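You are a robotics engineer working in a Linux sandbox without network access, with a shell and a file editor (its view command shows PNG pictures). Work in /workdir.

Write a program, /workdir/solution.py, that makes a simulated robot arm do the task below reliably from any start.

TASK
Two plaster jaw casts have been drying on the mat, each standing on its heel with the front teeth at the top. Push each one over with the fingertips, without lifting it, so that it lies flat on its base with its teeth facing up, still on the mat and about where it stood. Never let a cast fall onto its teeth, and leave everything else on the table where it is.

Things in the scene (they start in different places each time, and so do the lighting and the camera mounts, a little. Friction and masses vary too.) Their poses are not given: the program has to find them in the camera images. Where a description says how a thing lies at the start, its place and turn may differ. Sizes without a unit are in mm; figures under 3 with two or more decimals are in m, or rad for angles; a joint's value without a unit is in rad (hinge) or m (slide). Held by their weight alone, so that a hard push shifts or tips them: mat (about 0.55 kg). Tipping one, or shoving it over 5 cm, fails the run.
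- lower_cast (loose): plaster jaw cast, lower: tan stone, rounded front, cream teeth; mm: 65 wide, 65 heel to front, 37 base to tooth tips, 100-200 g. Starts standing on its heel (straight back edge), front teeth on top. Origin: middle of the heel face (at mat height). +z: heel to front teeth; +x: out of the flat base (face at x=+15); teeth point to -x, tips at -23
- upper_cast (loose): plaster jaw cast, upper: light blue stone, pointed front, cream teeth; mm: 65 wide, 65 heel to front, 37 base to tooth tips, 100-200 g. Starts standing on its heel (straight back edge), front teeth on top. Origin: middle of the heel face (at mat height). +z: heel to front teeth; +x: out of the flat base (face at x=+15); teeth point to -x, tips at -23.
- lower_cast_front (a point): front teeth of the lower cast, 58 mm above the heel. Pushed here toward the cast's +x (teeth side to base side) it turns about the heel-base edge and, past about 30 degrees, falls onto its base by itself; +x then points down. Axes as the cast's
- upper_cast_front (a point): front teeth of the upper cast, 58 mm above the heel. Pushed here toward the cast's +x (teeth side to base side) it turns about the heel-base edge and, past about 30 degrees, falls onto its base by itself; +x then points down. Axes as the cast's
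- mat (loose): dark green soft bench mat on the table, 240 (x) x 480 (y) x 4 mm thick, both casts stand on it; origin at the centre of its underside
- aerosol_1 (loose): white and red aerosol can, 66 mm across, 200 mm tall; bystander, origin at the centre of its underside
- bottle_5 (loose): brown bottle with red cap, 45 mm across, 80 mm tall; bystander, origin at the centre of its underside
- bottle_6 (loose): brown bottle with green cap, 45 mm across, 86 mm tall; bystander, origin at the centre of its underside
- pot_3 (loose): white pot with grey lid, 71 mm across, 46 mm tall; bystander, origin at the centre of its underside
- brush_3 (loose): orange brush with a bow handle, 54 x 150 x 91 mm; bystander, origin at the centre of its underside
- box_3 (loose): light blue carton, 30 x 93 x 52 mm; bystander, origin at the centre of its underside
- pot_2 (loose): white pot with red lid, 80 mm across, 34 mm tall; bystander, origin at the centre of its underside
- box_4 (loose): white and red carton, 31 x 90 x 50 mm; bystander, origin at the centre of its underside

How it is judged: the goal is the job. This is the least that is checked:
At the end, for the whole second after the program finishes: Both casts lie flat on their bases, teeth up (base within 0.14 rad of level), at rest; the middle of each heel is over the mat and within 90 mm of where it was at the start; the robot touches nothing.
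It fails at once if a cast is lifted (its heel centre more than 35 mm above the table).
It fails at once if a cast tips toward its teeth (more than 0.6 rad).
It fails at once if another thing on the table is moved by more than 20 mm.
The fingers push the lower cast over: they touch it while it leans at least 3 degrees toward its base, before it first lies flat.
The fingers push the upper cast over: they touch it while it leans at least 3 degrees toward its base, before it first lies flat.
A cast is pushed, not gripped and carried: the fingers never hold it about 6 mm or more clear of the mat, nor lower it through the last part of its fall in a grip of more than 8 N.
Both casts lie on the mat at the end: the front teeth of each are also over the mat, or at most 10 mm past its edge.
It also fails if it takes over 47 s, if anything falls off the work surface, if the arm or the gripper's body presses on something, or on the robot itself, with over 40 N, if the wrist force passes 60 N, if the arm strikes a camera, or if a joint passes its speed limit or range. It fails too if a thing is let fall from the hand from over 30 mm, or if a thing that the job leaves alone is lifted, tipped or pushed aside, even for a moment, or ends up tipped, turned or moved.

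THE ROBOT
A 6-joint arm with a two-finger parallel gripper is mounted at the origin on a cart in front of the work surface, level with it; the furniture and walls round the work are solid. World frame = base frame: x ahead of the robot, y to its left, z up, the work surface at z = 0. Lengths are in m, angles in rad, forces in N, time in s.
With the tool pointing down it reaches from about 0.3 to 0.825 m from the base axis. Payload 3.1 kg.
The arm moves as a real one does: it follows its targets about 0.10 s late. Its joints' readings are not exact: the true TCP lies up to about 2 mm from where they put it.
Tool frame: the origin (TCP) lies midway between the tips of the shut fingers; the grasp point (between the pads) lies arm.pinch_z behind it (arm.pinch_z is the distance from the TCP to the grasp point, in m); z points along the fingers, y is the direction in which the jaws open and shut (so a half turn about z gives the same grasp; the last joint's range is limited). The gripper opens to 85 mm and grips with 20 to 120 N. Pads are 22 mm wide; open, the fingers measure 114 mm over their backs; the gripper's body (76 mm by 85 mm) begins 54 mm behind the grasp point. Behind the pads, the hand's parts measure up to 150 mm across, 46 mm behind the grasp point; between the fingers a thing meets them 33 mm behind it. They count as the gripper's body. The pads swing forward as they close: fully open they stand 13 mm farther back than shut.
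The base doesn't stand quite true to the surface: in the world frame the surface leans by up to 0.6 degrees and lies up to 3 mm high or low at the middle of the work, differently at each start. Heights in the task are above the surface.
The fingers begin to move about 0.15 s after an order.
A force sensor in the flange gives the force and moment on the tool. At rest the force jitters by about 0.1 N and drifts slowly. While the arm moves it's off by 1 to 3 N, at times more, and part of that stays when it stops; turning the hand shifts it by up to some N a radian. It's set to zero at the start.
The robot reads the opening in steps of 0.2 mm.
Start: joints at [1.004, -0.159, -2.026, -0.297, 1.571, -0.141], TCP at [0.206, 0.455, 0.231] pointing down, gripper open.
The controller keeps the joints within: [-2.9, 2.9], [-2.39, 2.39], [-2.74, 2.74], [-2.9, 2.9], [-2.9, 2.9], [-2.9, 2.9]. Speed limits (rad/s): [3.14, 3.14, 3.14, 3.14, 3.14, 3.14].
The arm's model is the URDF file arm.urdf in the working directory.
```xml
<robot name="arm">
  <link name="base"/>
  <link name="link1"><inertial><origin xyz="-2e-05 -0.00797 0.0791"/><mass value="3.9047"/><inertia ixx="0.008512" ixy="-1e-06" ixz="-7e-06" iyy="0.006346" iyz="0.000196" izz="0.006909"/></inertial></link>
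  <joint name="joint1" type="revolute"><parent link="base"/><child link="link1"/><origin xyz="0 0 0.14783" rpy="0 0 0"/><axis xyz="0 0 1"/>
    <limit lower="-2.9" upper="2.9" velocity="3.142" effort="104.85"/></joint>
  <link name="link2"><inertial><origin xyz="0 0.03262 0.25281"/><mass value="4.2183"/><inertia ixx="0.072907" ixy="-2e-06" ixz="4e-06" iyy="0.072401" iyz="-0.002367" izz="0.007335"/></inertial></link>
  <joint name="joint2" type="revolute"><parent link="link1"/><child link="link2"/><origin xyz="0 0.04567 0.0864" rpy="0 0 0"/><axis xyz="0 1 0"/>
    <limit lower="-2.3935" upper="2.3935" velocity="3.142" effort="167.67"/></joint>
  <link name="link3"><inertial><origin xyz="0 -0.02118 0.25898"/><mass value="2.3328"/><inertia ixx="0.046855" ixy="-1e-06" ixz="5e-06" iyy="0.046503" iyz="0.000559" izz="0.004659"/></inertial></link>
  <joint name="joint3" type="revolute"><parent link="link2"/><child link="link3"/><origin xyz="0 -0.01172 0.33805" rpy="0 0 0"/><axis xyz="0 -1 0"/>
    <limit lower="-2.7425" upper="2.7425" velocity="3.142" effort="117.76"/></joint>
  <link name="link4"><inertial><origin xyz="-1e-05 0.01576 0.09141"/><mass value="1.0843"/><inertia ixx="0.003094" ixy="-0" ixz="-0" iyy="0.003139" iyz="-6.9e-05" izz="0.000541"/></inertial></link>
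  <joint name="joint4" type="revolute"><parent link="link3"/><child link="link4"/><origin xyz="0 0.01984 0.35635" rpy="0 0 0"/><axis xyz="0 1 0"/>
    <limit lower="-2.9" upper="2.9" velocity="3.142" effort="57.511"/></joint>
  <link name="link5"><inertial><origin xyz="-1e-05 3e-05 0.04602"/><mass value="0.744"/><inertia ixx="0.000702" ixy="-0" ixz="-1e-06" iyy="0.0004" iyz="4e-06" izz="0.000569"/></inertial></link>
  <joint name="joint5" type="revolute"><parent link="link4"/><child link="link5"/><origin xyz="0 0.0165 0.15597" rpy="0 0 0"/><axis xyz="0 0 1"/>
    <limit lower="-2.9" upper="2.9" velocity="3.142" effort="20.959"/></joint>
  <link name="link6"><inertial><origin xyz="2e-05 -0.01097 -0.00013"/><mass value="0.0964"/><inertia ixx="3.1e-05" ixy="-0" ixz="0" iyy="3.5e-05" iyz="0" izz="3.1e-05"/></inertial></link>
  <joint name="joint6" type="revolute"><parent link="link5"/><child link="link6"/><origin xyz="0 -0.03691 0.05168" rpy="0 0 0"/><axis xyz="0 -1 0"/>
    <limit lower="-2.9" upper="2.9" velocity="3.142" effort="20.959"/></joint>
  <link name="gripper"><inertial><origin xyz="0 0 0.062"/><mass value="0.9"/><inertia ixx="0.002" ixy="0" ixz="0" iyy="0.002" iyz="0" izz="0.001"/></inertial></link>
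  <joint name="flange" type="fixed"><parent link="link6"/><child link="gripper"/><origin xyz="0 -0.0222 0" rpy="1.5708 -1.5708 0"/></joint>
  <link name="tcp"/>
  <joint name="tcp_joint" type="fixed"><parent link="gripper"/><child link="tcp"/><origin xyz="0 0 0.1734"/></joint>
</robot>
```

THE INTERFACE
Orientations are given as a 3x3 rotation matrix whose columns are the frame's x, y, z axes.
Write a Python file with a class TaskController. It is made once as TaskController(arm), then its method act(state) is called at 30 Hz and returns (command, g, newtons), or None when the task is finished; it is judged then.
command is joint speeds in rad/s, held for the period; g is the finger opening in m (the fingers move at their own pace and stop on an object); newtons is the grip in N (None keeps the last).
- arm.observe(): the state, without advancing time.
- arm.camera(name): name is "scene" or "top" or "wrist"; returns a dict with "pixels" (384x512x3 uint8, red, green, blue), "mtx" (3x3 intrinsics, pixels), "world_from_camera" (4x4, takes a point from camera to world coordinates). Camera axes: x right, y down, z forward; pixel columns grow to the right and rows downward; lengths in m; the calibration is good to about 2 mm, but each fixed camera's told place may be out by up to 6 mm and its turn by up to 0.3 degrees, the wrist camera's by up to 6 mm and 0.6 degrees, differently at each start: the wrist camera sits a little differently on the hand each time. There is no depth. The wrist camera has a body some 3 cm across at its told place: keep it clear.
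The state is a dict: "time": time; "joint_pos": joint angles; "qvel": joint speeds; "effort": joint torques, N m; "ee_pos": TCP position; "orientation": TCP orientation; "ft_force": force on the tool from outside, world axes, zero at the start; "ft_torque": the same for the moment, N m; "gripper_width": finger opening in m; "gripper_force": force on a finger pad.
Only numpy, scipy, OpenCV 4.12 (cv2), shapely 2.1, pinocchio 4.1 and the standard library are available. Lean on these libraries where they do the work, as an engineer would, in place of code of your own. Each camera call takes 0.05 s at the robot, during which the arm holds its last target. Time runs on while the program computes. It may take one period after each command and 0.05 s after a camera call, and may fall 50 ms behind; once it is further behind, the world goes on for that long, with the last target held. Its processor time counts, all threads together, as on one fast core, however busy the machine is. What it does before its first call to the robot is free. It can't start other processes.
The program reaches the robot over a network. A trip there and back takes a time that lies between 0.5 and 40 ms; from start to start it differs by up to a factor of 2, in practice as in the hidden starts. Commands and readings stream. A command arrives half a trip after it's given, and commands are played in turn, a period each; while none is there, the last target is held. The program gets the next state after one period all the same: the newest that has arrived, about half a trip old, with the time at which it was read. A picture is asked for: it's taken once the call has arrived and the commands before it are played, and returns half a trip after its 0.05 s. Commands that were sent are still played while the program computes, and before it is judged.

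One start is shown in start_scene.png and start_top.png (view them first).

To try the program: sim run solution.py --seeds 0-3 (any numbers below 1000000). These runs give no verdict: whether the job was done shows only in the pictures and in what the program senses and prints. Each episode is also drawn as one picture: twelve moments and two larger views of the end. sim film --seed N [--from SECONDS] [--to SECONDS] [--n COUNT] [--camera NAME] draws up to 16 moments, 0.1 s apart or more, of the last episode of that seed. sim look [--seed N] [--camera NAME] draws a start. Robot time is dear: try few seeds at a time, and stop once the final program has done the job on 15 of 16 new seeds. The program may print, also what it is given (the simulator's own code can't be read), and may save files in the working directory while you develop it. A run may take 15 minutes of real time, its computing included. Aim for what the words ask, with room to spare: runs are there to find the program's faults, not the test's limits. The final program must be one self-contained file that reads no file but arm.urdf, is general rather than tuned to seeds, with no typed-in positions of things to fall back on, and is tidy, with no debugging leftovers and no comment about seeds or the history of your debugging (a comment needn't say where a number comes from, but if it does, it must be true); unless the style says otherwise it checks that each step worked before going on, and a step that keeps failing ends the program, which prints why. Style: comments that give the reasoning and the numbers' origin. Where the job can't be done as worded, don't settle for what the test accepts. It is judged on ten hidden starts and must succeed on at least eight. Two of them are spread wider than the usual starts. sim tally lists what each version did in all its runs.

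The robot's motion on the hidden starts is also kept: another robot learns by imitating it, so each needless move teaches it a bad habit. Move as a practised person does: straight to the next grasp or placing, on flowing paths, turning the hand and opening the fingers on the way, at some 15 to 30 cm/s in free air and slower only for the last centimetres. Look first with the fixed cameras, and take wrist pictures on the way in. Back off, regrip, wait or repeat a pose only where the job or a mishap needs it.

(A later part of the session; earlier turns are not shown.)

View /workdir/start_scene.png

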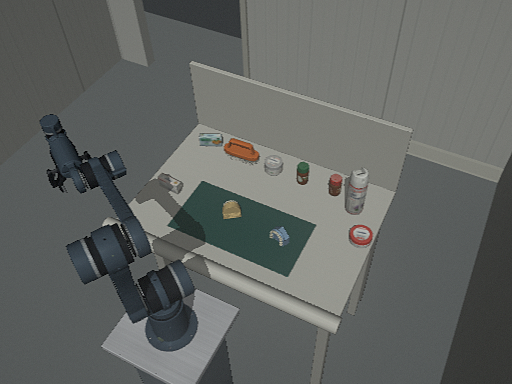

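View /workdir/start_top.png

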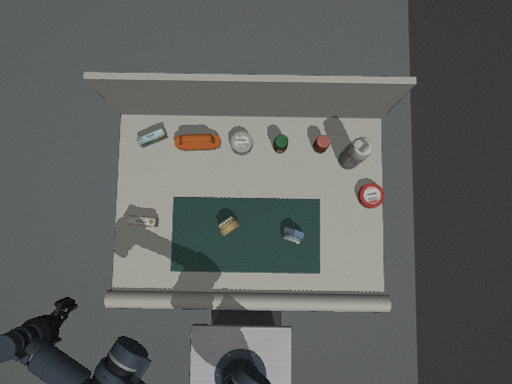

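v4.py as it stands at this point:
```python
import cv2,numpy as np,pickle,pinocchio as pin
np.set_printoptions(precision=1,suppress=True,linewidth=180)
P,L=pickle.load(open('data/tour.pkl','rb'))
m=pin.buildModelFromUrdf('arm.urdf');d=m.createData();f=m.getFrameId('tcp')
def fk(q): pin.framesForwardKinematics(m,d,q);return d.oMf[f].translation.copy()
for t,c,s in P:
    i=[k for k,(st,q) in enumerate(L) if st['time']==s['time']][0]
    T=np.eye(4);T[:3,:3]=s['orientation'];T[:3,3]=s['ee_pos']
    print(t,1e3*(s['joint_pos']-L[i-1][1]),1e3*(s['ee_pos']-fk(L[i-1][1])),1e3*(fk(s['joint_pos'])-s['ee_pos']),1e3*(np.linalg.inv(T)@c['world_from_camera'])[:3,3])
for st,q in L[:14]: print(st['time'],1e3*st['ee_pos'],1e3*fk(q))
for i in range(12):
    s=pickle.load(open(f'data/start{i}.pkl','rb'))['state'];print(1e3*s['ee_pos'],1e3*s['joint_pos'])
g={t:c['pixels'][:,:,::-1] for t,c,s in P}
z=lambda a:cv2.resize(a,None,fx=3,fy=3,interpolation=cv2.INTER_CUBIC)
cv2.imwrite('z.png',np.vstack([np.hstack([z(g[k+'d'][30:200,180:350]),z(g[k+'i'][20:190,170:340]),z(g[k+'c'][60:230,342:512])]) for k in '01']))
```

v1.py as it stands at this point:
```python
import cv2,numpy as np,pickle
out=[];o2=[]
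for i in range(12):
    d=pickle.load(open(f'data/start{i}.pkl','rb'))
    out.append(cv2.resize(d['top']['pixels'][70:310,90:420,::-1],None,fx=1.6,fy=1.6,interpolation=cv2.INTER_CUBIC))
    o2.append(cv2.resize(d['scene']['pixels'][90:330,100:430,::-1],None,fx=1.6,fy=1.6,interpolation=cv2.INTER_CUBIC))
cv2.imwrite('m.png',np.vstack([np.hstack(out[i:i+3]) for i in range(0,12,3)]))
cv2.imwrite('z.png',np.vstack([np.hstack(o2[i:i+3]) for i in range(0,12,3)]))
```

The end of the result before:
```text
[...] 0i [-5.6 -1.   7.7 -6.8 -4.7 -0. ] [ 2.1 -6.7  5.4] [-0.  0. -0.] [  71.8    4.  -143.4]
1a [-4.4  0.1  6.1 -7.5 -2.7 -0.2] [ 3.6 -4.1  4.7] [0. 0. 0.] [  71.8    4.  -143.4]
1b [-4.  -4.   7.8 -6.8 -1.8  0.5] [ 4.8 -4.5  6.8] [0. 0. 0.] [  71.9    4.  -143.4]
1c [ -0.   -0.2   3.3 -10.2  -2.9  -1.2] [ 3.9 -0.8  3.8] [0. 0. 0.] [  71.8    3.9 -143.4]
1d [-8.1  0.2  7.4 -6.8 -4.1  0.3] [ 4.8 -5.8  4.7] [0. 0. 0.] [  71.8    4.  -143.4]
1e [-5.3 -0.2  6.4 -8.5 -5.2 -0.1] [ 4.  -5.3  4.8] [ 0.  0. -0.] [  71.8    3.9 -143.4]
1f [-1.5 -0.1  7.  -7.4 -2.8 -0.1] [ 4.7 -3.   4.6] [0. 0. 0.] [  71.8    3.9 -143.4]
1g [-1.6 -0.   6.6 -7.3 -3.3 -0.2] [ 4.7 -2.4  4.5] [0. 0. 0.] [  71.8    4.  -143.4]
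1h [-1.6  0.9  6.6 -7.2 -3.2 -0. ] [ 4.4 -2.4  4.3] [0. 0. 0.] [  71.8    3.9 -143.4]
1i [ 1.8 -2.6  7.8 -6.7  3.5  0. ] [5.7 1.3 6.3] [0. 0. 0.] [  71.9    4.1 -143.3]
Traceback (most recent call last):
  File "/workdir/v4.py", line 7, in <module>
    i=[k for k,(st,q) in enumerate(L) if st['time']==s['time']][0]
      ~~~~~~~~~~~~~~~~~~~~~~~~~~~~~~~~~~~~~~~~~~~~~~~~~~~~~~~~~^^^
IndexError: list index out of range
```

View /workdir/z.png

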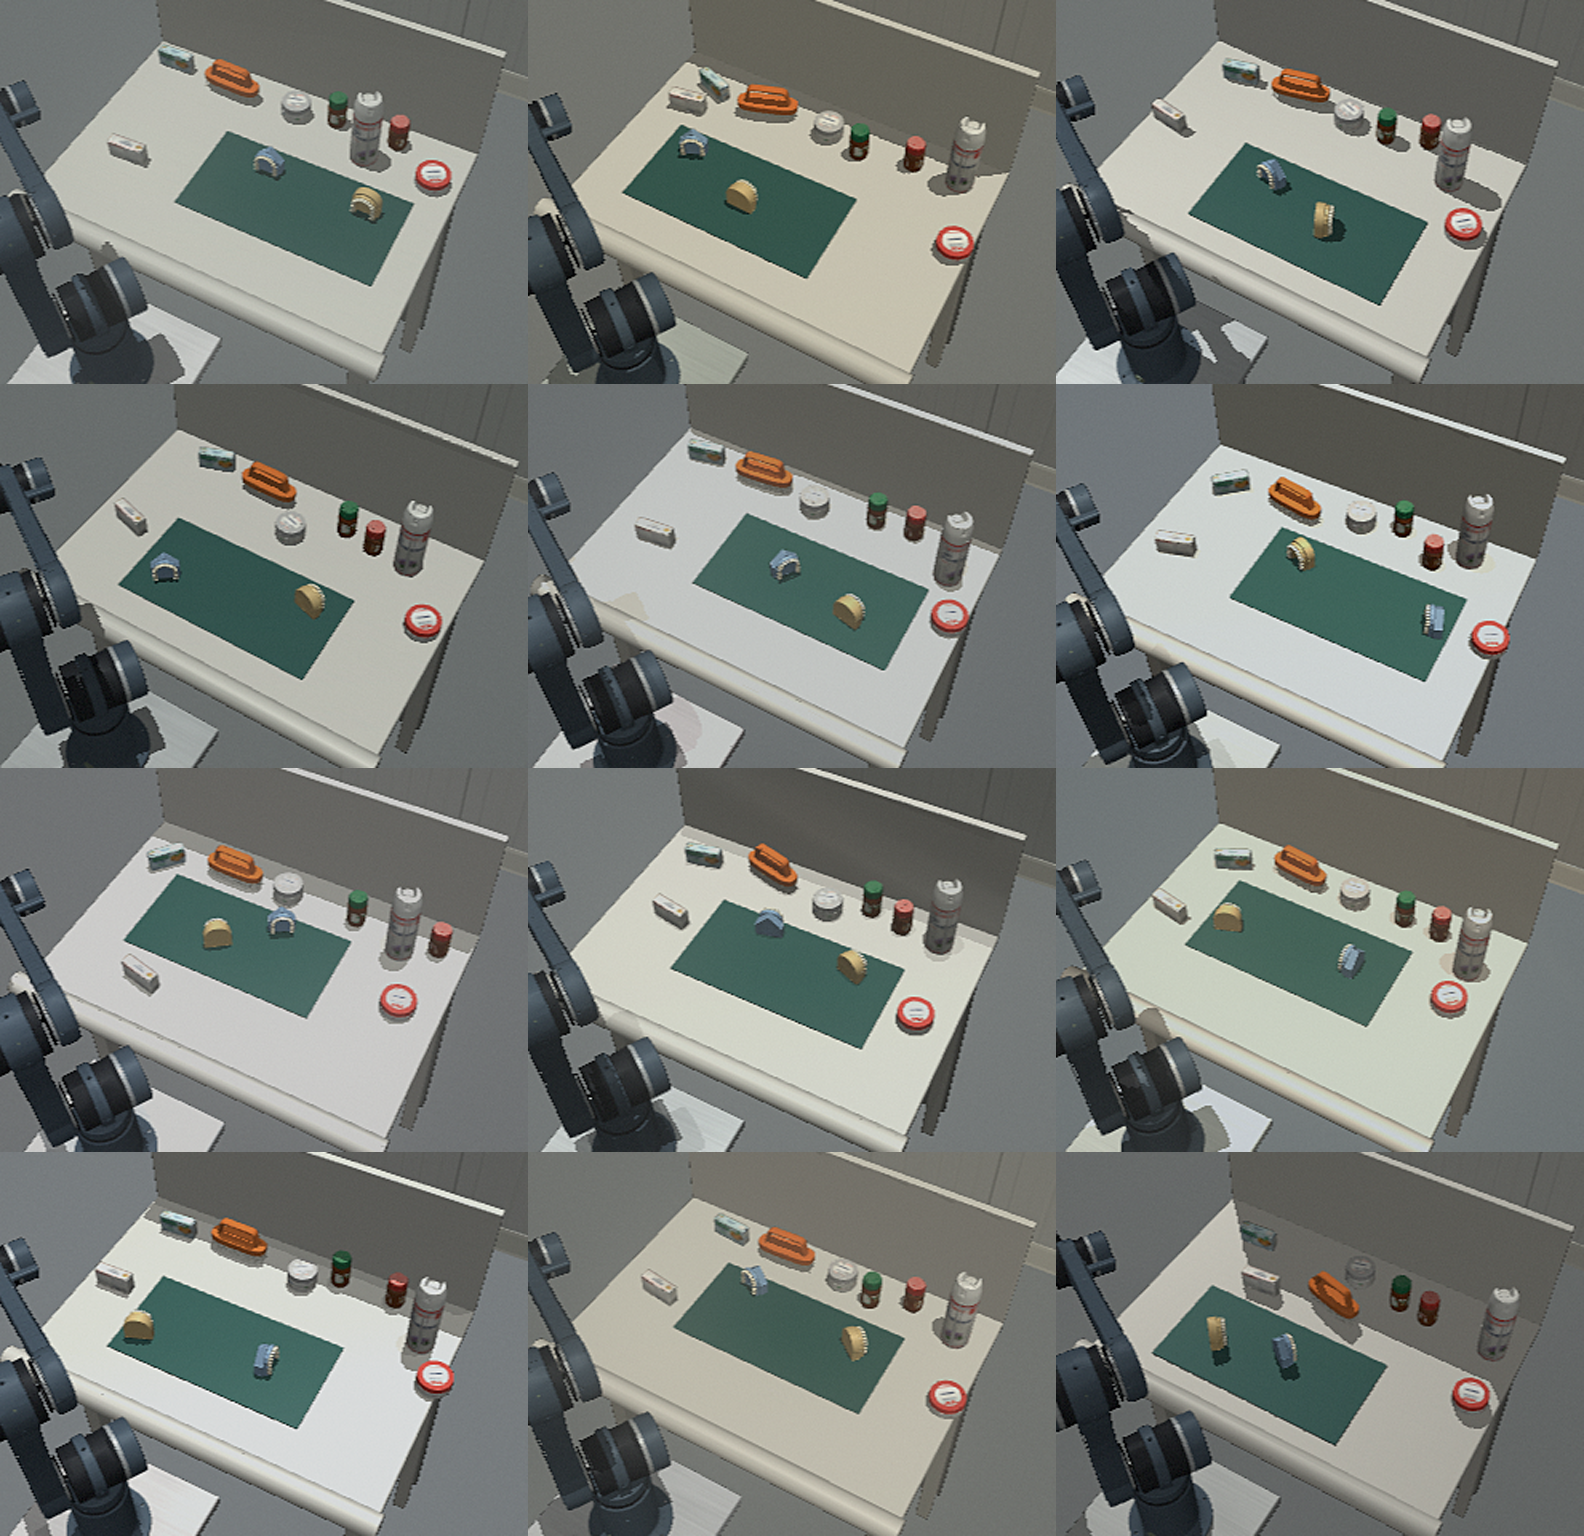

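```bash
cd /workdir; sed -i 's/^for t,c,s in P:/for t,c,s in []:/' v4.py; python3 v4.py; python3 -c "
import pickle,numpy as np
P,L=pickle.load(open('data/tour.pkl','rb'))
for st,q in L[:4]: print(st['time'],st['joint_pos'],q)
print(P[0][2]['joint_pos'])"
```

View /workdir/z.png

```text
0.0 [203.  452.7 226.1] [203.3 452.2 226. ]
0.1417 [203.1 452.7 226.1] [203.9 450.8 225.9]
0.175 [203.2 452.8 226.5] [205.  448.5 225.6]
0.2083 [203.6 452.9 227.5] [206.4 445.4 225.3]
0.2417 [203.8 452.7 228.4] [208.3 441.4 224.8]
0.275 [203.7 451.8 228.9] [210.6 436.6 224.3]
0.3083 [204.5 449.6 229. ] [213.2 431.  223.7]
0.3417 [207.2 445.9 228.9] [216.1 424.7 223. ]
0.375 [209.6 441.6 228.6] [219.4 417.7 222.2]
0.4083 [212.3 436.5 228.2] [223.  410.  221.4]
0.4417 [215.4 430.7 227.8] [226.9 401.6 220.4]
0.475 [218.8 424.3 227.3] [231.2 392.5 219.4]
0.5083 [222.5 417.2 226.8] [235.7 382.9 218.4]
0.5417 [226.6 409.5 226.4] [240.4 372.7 217.3]
[203.5 452.5 226.1] [ 1004.6  -158.6 -2032.9  -289.4  1573.8  -141. ]
[202.8 452.8 226.1] [ 1006.2  -158.6 -2032.9  -289.4  1573.8  -141. ]
[203.7 452.4 226.1] [ 1004.1  -158.6 -2032.9  -289.4  1573.8  -141. ]
[206.  453.7 229.7] [ 1001.8  -158.6 -2026.3  -289.2  1573.4  -141. ]
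[203.  452.7 226.1] [ 1005.5  -158.6 -2032.9  -289.4  1573.9  -141. ]
[204.5 454.4 229.7] [ 1004.8  -158.6 -2026.3  -289.2  1573.9  -141. ]
[203.9 454.7 229.7] [ 1006.1  -158.6 -2026.3  -289.2  1573.9  -141. ]
[204.1 452.2 226.1] [ 1003.2  -158.6 -2032.9  -289.4  1573.9  -141. ]
[203.3 452.6 226.1] [ 1005.   -158.6 -2032.9  -289.4  1574.   -141. ]
[204.  454.7 229.7] [ 1006.   -158.6 -2026.3  -289.2  1574.2  -141. ]
[201.6 453.1 223. ] [ 1008.5  -152.8 -2033.3  -289.2  1573.9  -141. ]
[204.4 452.1 226.1] [ 1002.5  -158.6 -2032.9  -289.4  1573.8  -141. ]
0.0 [ 1.00555535 -0.15848872 -2.03290001 -0.28942722  1.57391801 -0.14100081] [ 1.00614265 -0.1667553  -2.0485888  -0.31103769  1.57079269 -0.14048513]
0.1417 [ 1.00552442 -0.15859307 -2.03291124 -0.28943203  1.5738994  -0.14099511] [ 1.00349897 -0.16981076 -2.0515867  -0.31098014  1.57079269 -0.14329302]
0.175 [ 1.00539033 -0.15980473 -2.03461952 -0.29282565  1.57392659 -0.14099513] [ 0.99913817 -0.17481757 -2.05648062 -0.31086726  1.57079269 -0.14792337]
0.2083 [ 1.00525881 -0.16367565 -2.03912447 -0.30029592  1.57313584 -0.14099582] [ 0.99308431 -0.18170039 -2.06317067 -0.31067452  1.5707927  -0.1543487 ]
[ 1.00555535 -0.15848872 -2.03290001 -0.28942722  1.57391801 -0.14100081]
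```

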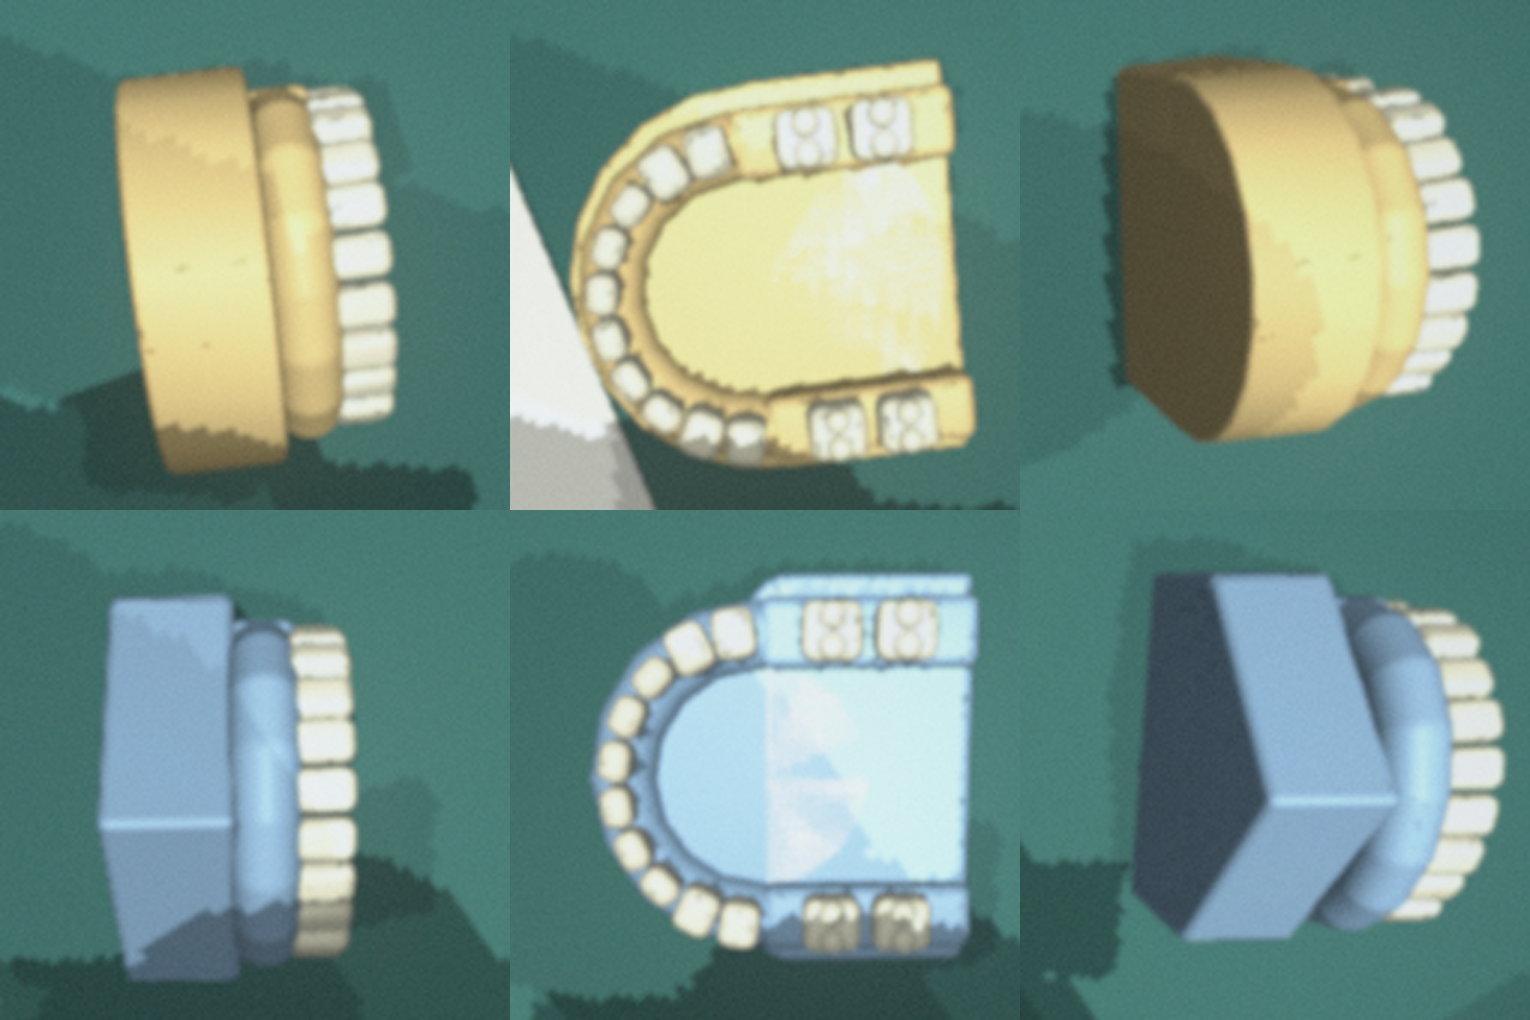

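```bash
cd /workdir; cat > vis.py <<'E'
import cv2
import numpy as np
from scipy.optimize import least_squares
from shapely.geometry import Point, Polygon
cv2.setNumThreads(1)
MAT_TOP=.004; MAT_SIZE=(.24,.48)
BASE_X=.015; TIPS_X=-.023
def unit(a): return np.array([np.cos(a),np.sin(a)])
def prism(outline,x0,x1):
    return np.array([(x,y,z) for x in (x0,x1) for y,z in outline])
def arch(radius,half,z0,zc,x0,x1):
    ang=np.linspace(0,np.pi,7)
    ribs=[[(r*np.cos(a),zc+r*np.sin(a)) for r in (radius-half,radius+half)] for a in ang]
    ribs=[[(y,z0) for y,_ in ribs[0]]]+ribs+[[(y,z0) for y,_ in ribs[-1]]]
    return [prism(a+b,x0,x1) for a,b in zip(ribs,ribs[1:])]
def shape(kind,p=(32.5,33,65,-4,-14,-23,23.5,34.5,5.5,3.5,6)):
    w,sh,top,xs,xg,xt,r,zc,hg,ht,z0=np.array(p)/1e3
    ang=np.linspace(0,np.pi,11 if kind=='lower' else 3)
    out=[(w,0),(-w,0)]+[(w*np.cos(a),sh+(top-sh)*np.sin(a)) for a in ang]
    return [prism(out,BASE_X,xs)]+arch(r,hg,0,zc,xs,xg),arch(r,ht,z0,zc,xg,xt)
def frame(pose,lying):
    c,s=unit(pose[2]);T=np.eye(4)
    T[:3,:3]=[[c,-s,0],[s,c,0],[0,0,1]];T[:3,3]=pose[0],pose[1],MAT_TOP
    if lying: T=T@np.array([[0,0,1,BASE_X],[0,1,0,0],[-1,0,0,BASE_X],[0,0,0,1]])
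    return T
def project(cam,pts):
    p=(np.atleast_2d(pts)-cam['world_from_camera'][:3,3])@cam['world_from_camera'][:3,:3]@cam['mtx'].T
    return p[:,:2]/p[:,2:]
def back(c,uv,z):
    uv=np.atleast_2d(uv).astype(float);r=np.c_[uv,np.ones(len(uv))]@np.linalg.inv(c['mtx']).T@c['world_from_camera'][:3,:3].T
    o=c['world_from_camera'][:3,3];return (o+r*((z-o[2])/r[:,2])[:,None])[:,:2]
def matmask(im):
    R,G,B=im.astype(np.float32).transpose(2,0,1)
    m=((G>1.17*R)&(G>.99*B)&(2*G-R-B>.07*(R+G+B))&(G>25)).astype(np.uint8)
    m=cv2.morphologyEx(m,cv2.MORPH_OPEN,np.ones((3,3),np.uint8))
    n,l,st,_=cv2.connectedComponentsWithStats(m);m=(l==1+np.argmax(st[1:,4])).astype(np.uint8)
    hull=cv2.convexHull(cv2.findNonZero(m));return m,hull,cv2.fillConvexPoly(np.zeros_like(m),hull,1)
STONE={'lower':(.9,.78,.55),'upper':(.55,.68,.82)};TEETH=(.87,.85,.78)
def white(cam):
    m,hull,H=matmask(cam['pixels'])
    ring=(cv2.dilate(H,np.ones((13,13)))>0)&~(cv2.dilate(H,np.ones((5,5)))>0)
    w=np.median(cam['pixels'][ring],0);return w/w.mean()
N=72;SS=3
class View:
    def __init__(s,cam,kind,centre,wb,maxrow=None):
        m,hull,H=matmask(cam['pixels'])
        c3=np.r_[centre,.03];uv=project(cam,c3)[0]
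        k=np.linalg.norm(cam['world_from_camera'][:3,3]-c3)/cam['mtx'][0,0]/.002
        A=np.array([[k,0,N/2-k*uv[0]],[0,k,N/2-k*uv[1]],[0,0,1]])
        s.P=np.array([[SS,0,1],[0,SS,1],[0,0,1]])@A@cam['mtx']@np.linalg.inv(cam['world_from_camera'])[:3]
        s.eye=cam['world_from_camera'][:,3]
        warp=lambda a:cv2.warpAffine(a.astype(np.float32),A[:2],(N,N))
        im=warp(cam['pixels'] if k>1 else cv2.GaussianBlur(cam['pixels'],(0,0),.4/k))/wb
        seen=np.ones_like(m)
        if maxrow: seen[maxrow:]=0
        s.im=im
        mat=np.median(im[warp(m)>.99],0)
        mix=np.clip(im@np.linalg.inv(np.array([mat/mat.mean()*.55,STONE[kind],TEETH])),0,None)
        mix/=mix.sum(2,keepdims=True)+1e-6
        s.raw=mix
        obs=np.dstack([mix[...,1],1-mix[...,0]])
        obs=np.clip((obs-.5)*1.6+.5,0,1)
        s.obs=cv2.GaussianBlur(obs.astype(np.float32),(0,0),1)
        e=np.ones((3,3),np.uint8)
        v=cv2.erode((warp(seen)>.99).astype(np.uint8),e)
        s.w=np.dstack([v,v*cv2.erode((warp(H)>.99).astype(np.uint8),e,iterations=2)]).astype(np.float32)
    def render(s,sh,pose,lying):
        T=frame(pose,lying);P=s.P@T;img=np.zeros((N*SS,N*SS,2),np.uint8)
        lay=[(sh[0],(255,255)),(sh[1],(0,255))]
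        if (s.eye[:3]-T[:3,3])@T[:3,0]>-.014: lay.reverse()
        for parts,col in lay:
            for q in parts:
                p=q@P[:,:3].T+P[:,3]
                cv2.fillConvexPoly(img,cv2.convexHull((p[:,:2]/p[:,2:]*16).astype(np.int32)),col,shift=4)
        return cv2.GaussianBlur(cv2.resize(img,(N,N),interpolation=cv2.INTER_AREA).astype(np.float32)/255,(0,0),1)
    def res(s,sh,pose,lying): return ((s.render(sh,pose,lying)-s.obs)*s.w).ravel()
    def fit(s,sh,pose,lying,it=6):
        st=np.array([.001,.001,.04]);pose=np.array(pose,float)
        for _ in range(it):
            r=s.res(sh,pose,lying)
            J=np.array([s.res(sh,pose+d,lying)-s.res(sh,pose-d,lying) for d in np.diag(st)]).T/2
            dx=np.linalg.solve(J.T@J+1e-2*np.eye(3),-J.T@r);pose+=st*dx
            if abs(dx).max()<.2:break
        r=s.res(sh,pose,lying);return pose,float(r@r)
    def show(s,sh,pose,lying):
        f=lambda a:np.dstack([a[...,0],a[...,1],a[...,1]*0])*255
        return cv2.resize(np.clip(np.vstack([s.im[...,::-1],f(s.obs*s.w),f(s.render(sh,pose,lying))]),0,255).astype(np.uint8),None,fx=1.75,fy=1.75)
E
cat > v5.py <<'E'
from vis import *;import pickle,time
from scipy.optimize import minimize
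np.set_printoptions(precision=1,suppress=True,linewidth=180)
P,L=pickle.load(open('data/tour.pkl','rb'));g={t:c for t,c,s in P};wb=white(g['top']);rows=[]
for k,kind,p0 in(('0','lower',[.476,-.22,2.8]),('1','upper',[.528,-.034,.96])):
    sh=shape(kind);V=[]
    for t in ['top','scene']+[k+x for x in 'abcdefghi']:
        ly=t[1] in 'ghi';v=View(g[t],kind,p0[:2]+ly*.045*unit(p0[2]),wb,222 if len(t)==2 else None)
        t0=time.time();p,c=v.fit(sh,p0,ly,15);print(t,p*[1e3,1e3,57.3],round(c,1),round(time.time()-t0,3));V.append((v,p,ly))
    x=np.array([32.5,33,65,-4,-14,-23,23.5,34.5,5.5,3.5,6]);W=V[2:]
    for it in range(8):
        f=lambda x:np.concatenate([v.res(shape(kind,x),p,ly) for v,p,ly in W])
        J=np.array([f(x+d)-f(x-d) for d in np.eye(11)*.7]).T/1.4;x=x-np.linalg.solve(J.T@J+np.eye(11),J.T@f(x))
        W=[(v,v.fit(shape(kind,x),p,ly)[0],ly) for v,p,ly in W]
    print(x,f(x)@f(x));rows.append(np.hstack([v.show(sh,p,ly) for v,p,ly in V]))
cv2.imwrite('z.png',np.vstack(rows))
E
python3 v5.py
```

View /workdir/z.png

```text
top [ 478.4 -222.9  167. ] 40.9 0.008
scene [ 481.4 -221.1  164.2] 34.6 0.009
0a [ 485.8 -226.4  167.2] 7.6 0.009
0b [ 485.1 -226.7  166.9] 26.6 0.01
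0c [ 485.  -224.8  168.7] 37.7 0.013
0d [ 485.4 -225.9  166.7] 8.2 0.01
0e [ 485.7 -227.2  167.5] 3.7 0.009
0f [ 485.4 -227.2  167.1] 3.1 0.009
0g [ 486.3 -226.4  166.7] 20.5 0.012
0h [ 486.2 -226.2  167.1] 22.4 0.012
0i [ 485.3 -225.7  167.6] 135.7 0.018
[ 31.8  33.5  65.1  -3.8 -13.9 -21.8  23.6  34.2   3.8   2.5   6. ] 194.55353
top [525.9 -39.2  54.7] 11.4 0.007
scene [526.5 -38.4  53.3] 55.0 0.009
1a [530.  -40.9  56.1] 8.5 0.007
1b [529.9 -41.9  56.7] 63.8 0.009
1c [532.6 -40.9  56.3] 50.1 0.009
1d [531.3 -41.2  55.4] 7.4 0.007
1e [529.4 -41.1  56.8] 3.1 0.007
1f [529.2 -41.6  57.9] 2.5 0.026
1g [530.9 -41.5  55.7] 19.5 0.009
1h [530.8 -41.2  55.7] 22.4 0.007
1i [531.  -40.5  54.9] 137.5 0.01
[ 31.3  34.   64.9  -6.1 -13.  -21.1  23.   35.1   4.4   2.9   5.8] 208.28044
```

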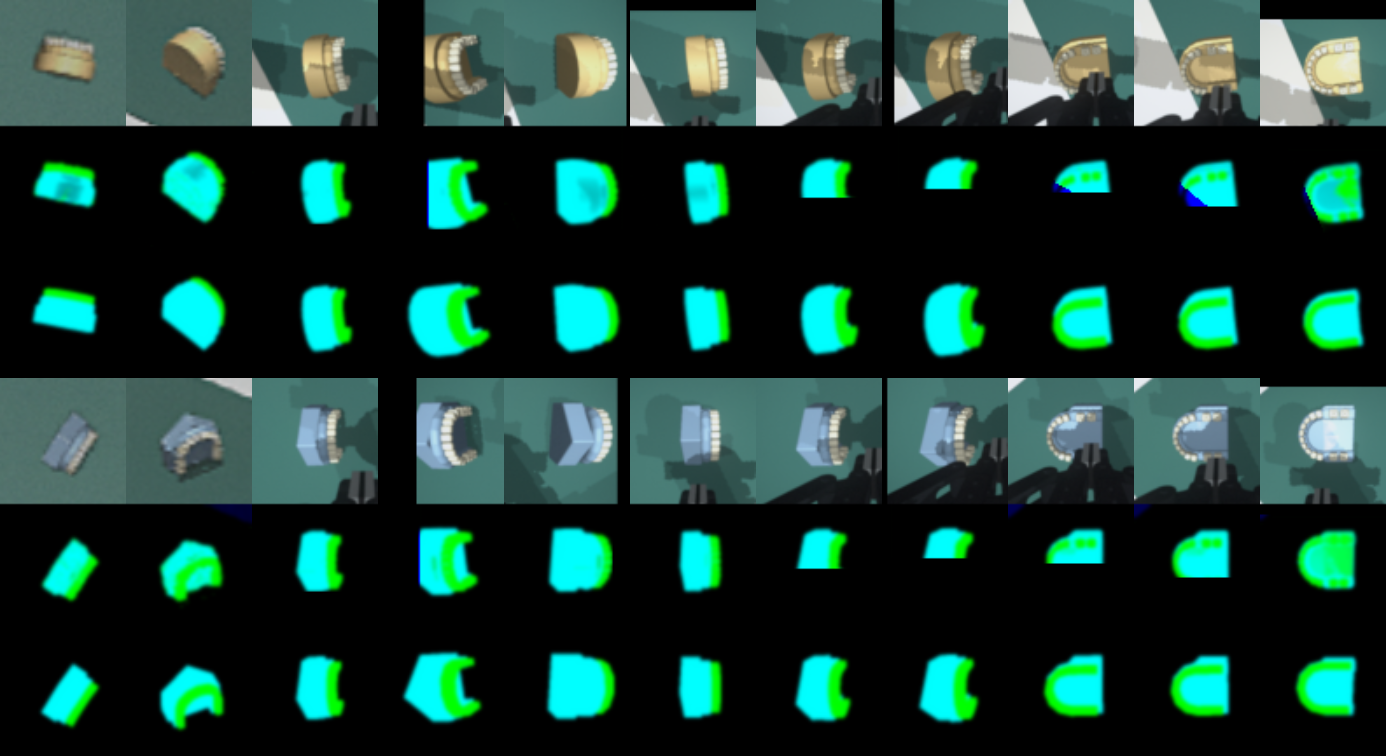

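```bash
cd /workdir; sed -i 's/p=(32.5,33,65,-4,-14,-23,23.5,34.5,5.5,3.5,6)/p=(32,34,65,-5,-13.5,-22,23.5,34.5,4.5,3,6)/' vis.py; cat > v6.py <<'E'
from vis import *;import pickle,time,glob,sys
np.set_printoptions(precision=0,suppress=True,linewidth=180)
rows=[]
for i in range(12):
    d=pickle.load(open(f'data/start{i}.pkl','rb'));row=[]
    for kind in('lower','upper'):
      txt=''
      for n in('top','scene'):
        c=d[n];wb=white(c);m,hull,H=matmask(c['pixels'])
        mat=Polygon(back(c,hull[:,0],MAT_TOP)).minimum_rotated_rectangle
        R,G,B=(c['pixels']/wb).transpose(2,0,1)
        k=(R>1.3*B) if kind=='lower' else (B>1.2*R)&(B>1.09*G)
        _,l,st,ce=cv2.connectedComponentsWithStats((k&(H>0)).astype(np.uint8));j=1+np.argmax(st[1:,4])
        p=back(c,ce[j],.04)[0];v=View(c,kind,p,wb);sh=shape(kind)
        F=sorted((v.fit(sh,[*p,a],False) for a in np.arange(8)*np.pi/4),key=lambda f:f[1])
        p=F[0][0];alt=min(f[1] for f in F if np.cos(f[0][2]-p[2])<.8)
        fr=Point(p[:2]+.073*unit(p[2]));mg=mat.exterior.distance(fr)*(1 if mat.contains(fr) else -1)
        txt+=f"| {p[:2]*1e3} {np.degrees(p[2])%360:4.0f} c {F[0][1]:4.0f}/{alt:4.0f} heel {mat.exterior.distance(Point(p[:2]))*1e3:3.0f} front {mg*1e3:3.0f} "
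        row.append(v.show(sh,p,False))
      print(i,kind,txt)
    rows.append(np.hstack(row))
cv2.imwrite('z.png',np.vstack([np.hstack(rows[i:i+3]) for i in range(0,12,3)]))
E
python3 v6.py
```

View /workdir/z.png

```text
0 lower | [ 564. -290.]  358 c   26/ 205 heel  70 front  -3 | [ 558. -289.]  359 c   64/ 318 heel  69 front  -4 
0 upper | [575. -44.]    1 c   39/ 219 heel  58 front -15 | [570. -42.]    2 c  103/ 287 heel  59 front -14 
1 lower | [454.  48.]  178 c   32/ 184 heel 102 front  29 | [461.  44.]  177 c    9/ 274 heel 104 front  31 
1 upper | [533. 230.]   25 c   53/ 263 heel  56 front -10 | [540. 226.]   25 c  120/ 322 heel  56 front -10 
2 lower | [ 441. -124.]  113 c   32/ 199 heel 114 front  86 | [ 434. -116.]  113 c    9/ 200 heel 117 front  88 
2 upper | [497.  41.]  339 c   26/ 185 heel  67 front  -2 | [491.  49.]  339 c   51/ 293 heel  67 front  -2 
3 lower | [ 501. -176.]  161 c   50/ 184 heel  70 front  97 | [ 500. -171.]  158 c   18/ 259 heel  70 front 102 
3 upper | [410. 148.]   36 c    3/ 183 heel  74 front  32 | [408. 150.]   36 c   59/ 357 heel  78 front  35 
4 lower | [ 479. -223.]  167 c   33/ 201 heel  82 front  11 | [ 482. -221.]  165 c   22/ 258 heel  83 front  13 
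4 upper | [526. -40.]   55 c    9/ 174 heel 110 front  68 | [526. -38.]   54 c   45/ 366 heel 110 front  67 
5 lower | [576.  28.]  336 c   31/ 203 heel  72 front   5 | [576.  28.]  335 c   14/ 250 heel  71 front   4 
5 upper | [ 544. -318.]  292 c   87/ 322 heel  36 front -31 | [ 545. -319.]  293 c   74/ 254 heel  37 front -30 
6 lower | [541.  80.]  217 c   81/ 181 heel  96 front  37 | [548.  89.]  215 c   13/ 217 heel  98 front  38 
6 upper | [644. -37.]   31 c   59/ 246 heel  39 front -24 | [649. -29.]   34 c   70/ 299 heel  41 front -20 
7 lower | [ 580. -195.]  159 c   27/ 169 heel  65 front 105 | [ 572. -194.]  151 c  146/ 184 heel  64 front 111 
7 upper | [607.  30.]  195 c   76/ 237 heel  38 front 108 | [602.  31.]  192 c   84/ 249 heel  37 front 108 
8 lower | [535. 190.]  200 c   38/ 203 heel  58 front  30 | [540. 187.]   37 c  226/ 293 heel  62 front  19 
Traceback (most recent call last):
  File "/workdir/v6.py", line 13, in <module>
    _,l,st,ce=cv2.connectedComponentsWithStats((k&(H>0)).astype(np.uint8));j=1+np.argmax(st[1:,4])
                                                                               ~~~~~~~~~^^^^^^^^^^
ValueError: attempt to get argmax of an empty sequence
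```

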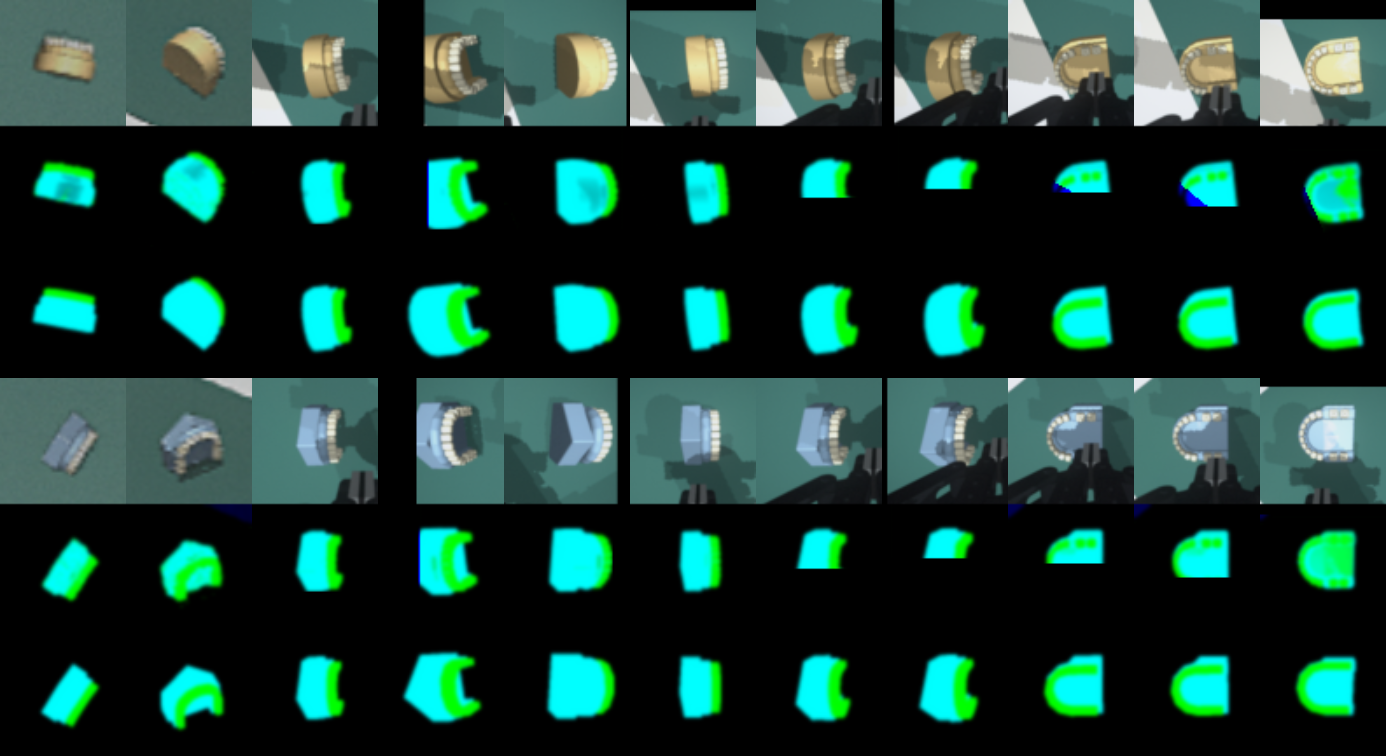

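```bash
cd /workdir; cat > v7.py <<'E'
from vis import *;import pickle
np.set_printoptions(precision=3,suppress=True,linewidth=180)
o=[];z=[]
for i in range(12):
    d=pickle.load(open(f'data/start{i}.pkl','rb'));c=d['wrist'];st=d['state']
    im=c['pixels'][...,::-1].copy()
    T=np.eye(4);T[:3,:3]=st['orientation'];T[:3,3]=st['ee_pos']
    pts=np.array([[x,y,-.013,1] for y in(-.0427,.0427) for x in(-.011,.011)])@T.T
    for u in project(c,pts[:,:3]): cv2.circle(im,tuple(int(round(a)) for a in u),1,(0,0,255),-1)
    o.append(im[220:384]);print(i,c['mtx'][[0,0,1],[0,2,2]],(np.linalg.inv(T)@c['world_from_camera'])[:3,3],[ (white(d[n]),np.median(d[n]['pixels'][matmask(d[n]['pixels'])[0]>0],0)) for n in('top','scene')])
cv2.imwrite('m.png',np.vstack([np.hstack(o[i:i+3]) for i in range(0,12,3)]))
for i in (5,7,8):
    d=pickle.load(open(f'data/start{i}.pkl','rb'))
    for n in('top','scene'):
        c=d[n];m,hull,H=matmask(c['pixels']);im=c['pixels'][...,::-1].copy();cv2.polylines(im,[hull],True,(0,0,255));u,v=hull[:,0].mean(0).astype(int)
        z.append(cv2.resize(im[v-55:v+55,u-90:u+90],None,fx=4,fy=4,interpolation=0))
cv2.imwrite('z.png',np.vstack([np.hstack(z[i:i+2]) for i in (0,2,4)]))
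E
python3 v7.py
```

View /workdir/m.png

View /workdir/z.png

```text
0 [390.17  259.155 184.086] [ 0.072  0.004 -0.143] [(array([1.035, 1.012, 0.953]), array([66., 92., 86.])), (array([1.012, 1.018, 0.97 ]), array([66., 93., 87.]))]
1 [390.17  259.155 184.086] [ 0.072  0.004 -0.143] [(array([1.06 , 1.019, 0.921]), array([63., 90., 81.])), (array([1.05 , 1.023, 0.927]), array([52., 84., 75.]))]
2 [390.17  259.155 184.086] [ 0.072  0.004 -0.143] [(array([1.041, 1.014, 0.945]), array([66., 93., 85.])), (array([1.02 , 1.015, 0.964]), array([56., 89., 82.]))]
3 [390.17  259.155 184.086] [ 0.072  0.004 -0.143] [(array([1.03 , 1.008, 0.962]), array([ 82., 107., 102.])), (array([1.013, 1.018, 0.969]), array([50., 82., 76.]))]
4 [390.17  259.155 184.086] [ 0.072  0.004 -0.143] [(array([1.   , 1.006, 0.994]), array([ 80., 112., 105.])), (array([0.993, 1.009, 0.998]), array([67., 98., 91.]))]
5 [390.17  259.155 184.086] [ 0.072  0.004 -0.143] [(array([0.994, 1.   , 1.006]), array([ 86., 115., 106.])), (array([0.986, 1.014, 1.   ]), array([ 62., 100.,  90.]))]
6 [390.17  259.155 184.086] [ 0.072  0.004 -0.143] [(array([1.011, 0.998, 0.991]), array([ 80., 105., 101.])), (array([1.002, 1.002, 0.997]), array([ 68., 100.,  95.]))]
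7 [390.17  259.155 184.086] [ 0.072  0.004 -0.143] [(array([1.01 , 1.004, 0.986]), array([69., 95., 90.])), (array([1.015, 1.024, 0.961]), array([66., 98., 90.]))]
8 [390.17  259.155 184.086] [ 0.072  0.004 -0.143] [(array([0.987, 0.998, 1.015]), array([ 88., 117., 105.])), (array([1.003, 1.038, 0.958]), array([ 70., 100.,  89.]))]
9 [390.17  259.155 184.086] [ 0.072  0.004 -0.143] [(array([1.011, 1.006, 0.983]), array([ 81., 110., 102.])), (array([0.998, 1.012, 0.989]), array([ 65., 103.,  97.]))]
10 [390.17  259.155 184.086] [ 0.072  0.004 -0.144] [(array([1.047, 1.008, 0.945]), array([ 78., 101.,  94.])), (array([1.038, 1.022, 0.94 ]), array([66., 91., 82.]))]
11 [390.17  259.155 184.086] [ 0.072  0.004 -0.143] [(array([1.036, 1.008, 0.956]), array([58., 86., 80.])), (array([1.025, 1.014, 0.96 ]), array([58., 87., 81.]))]
```

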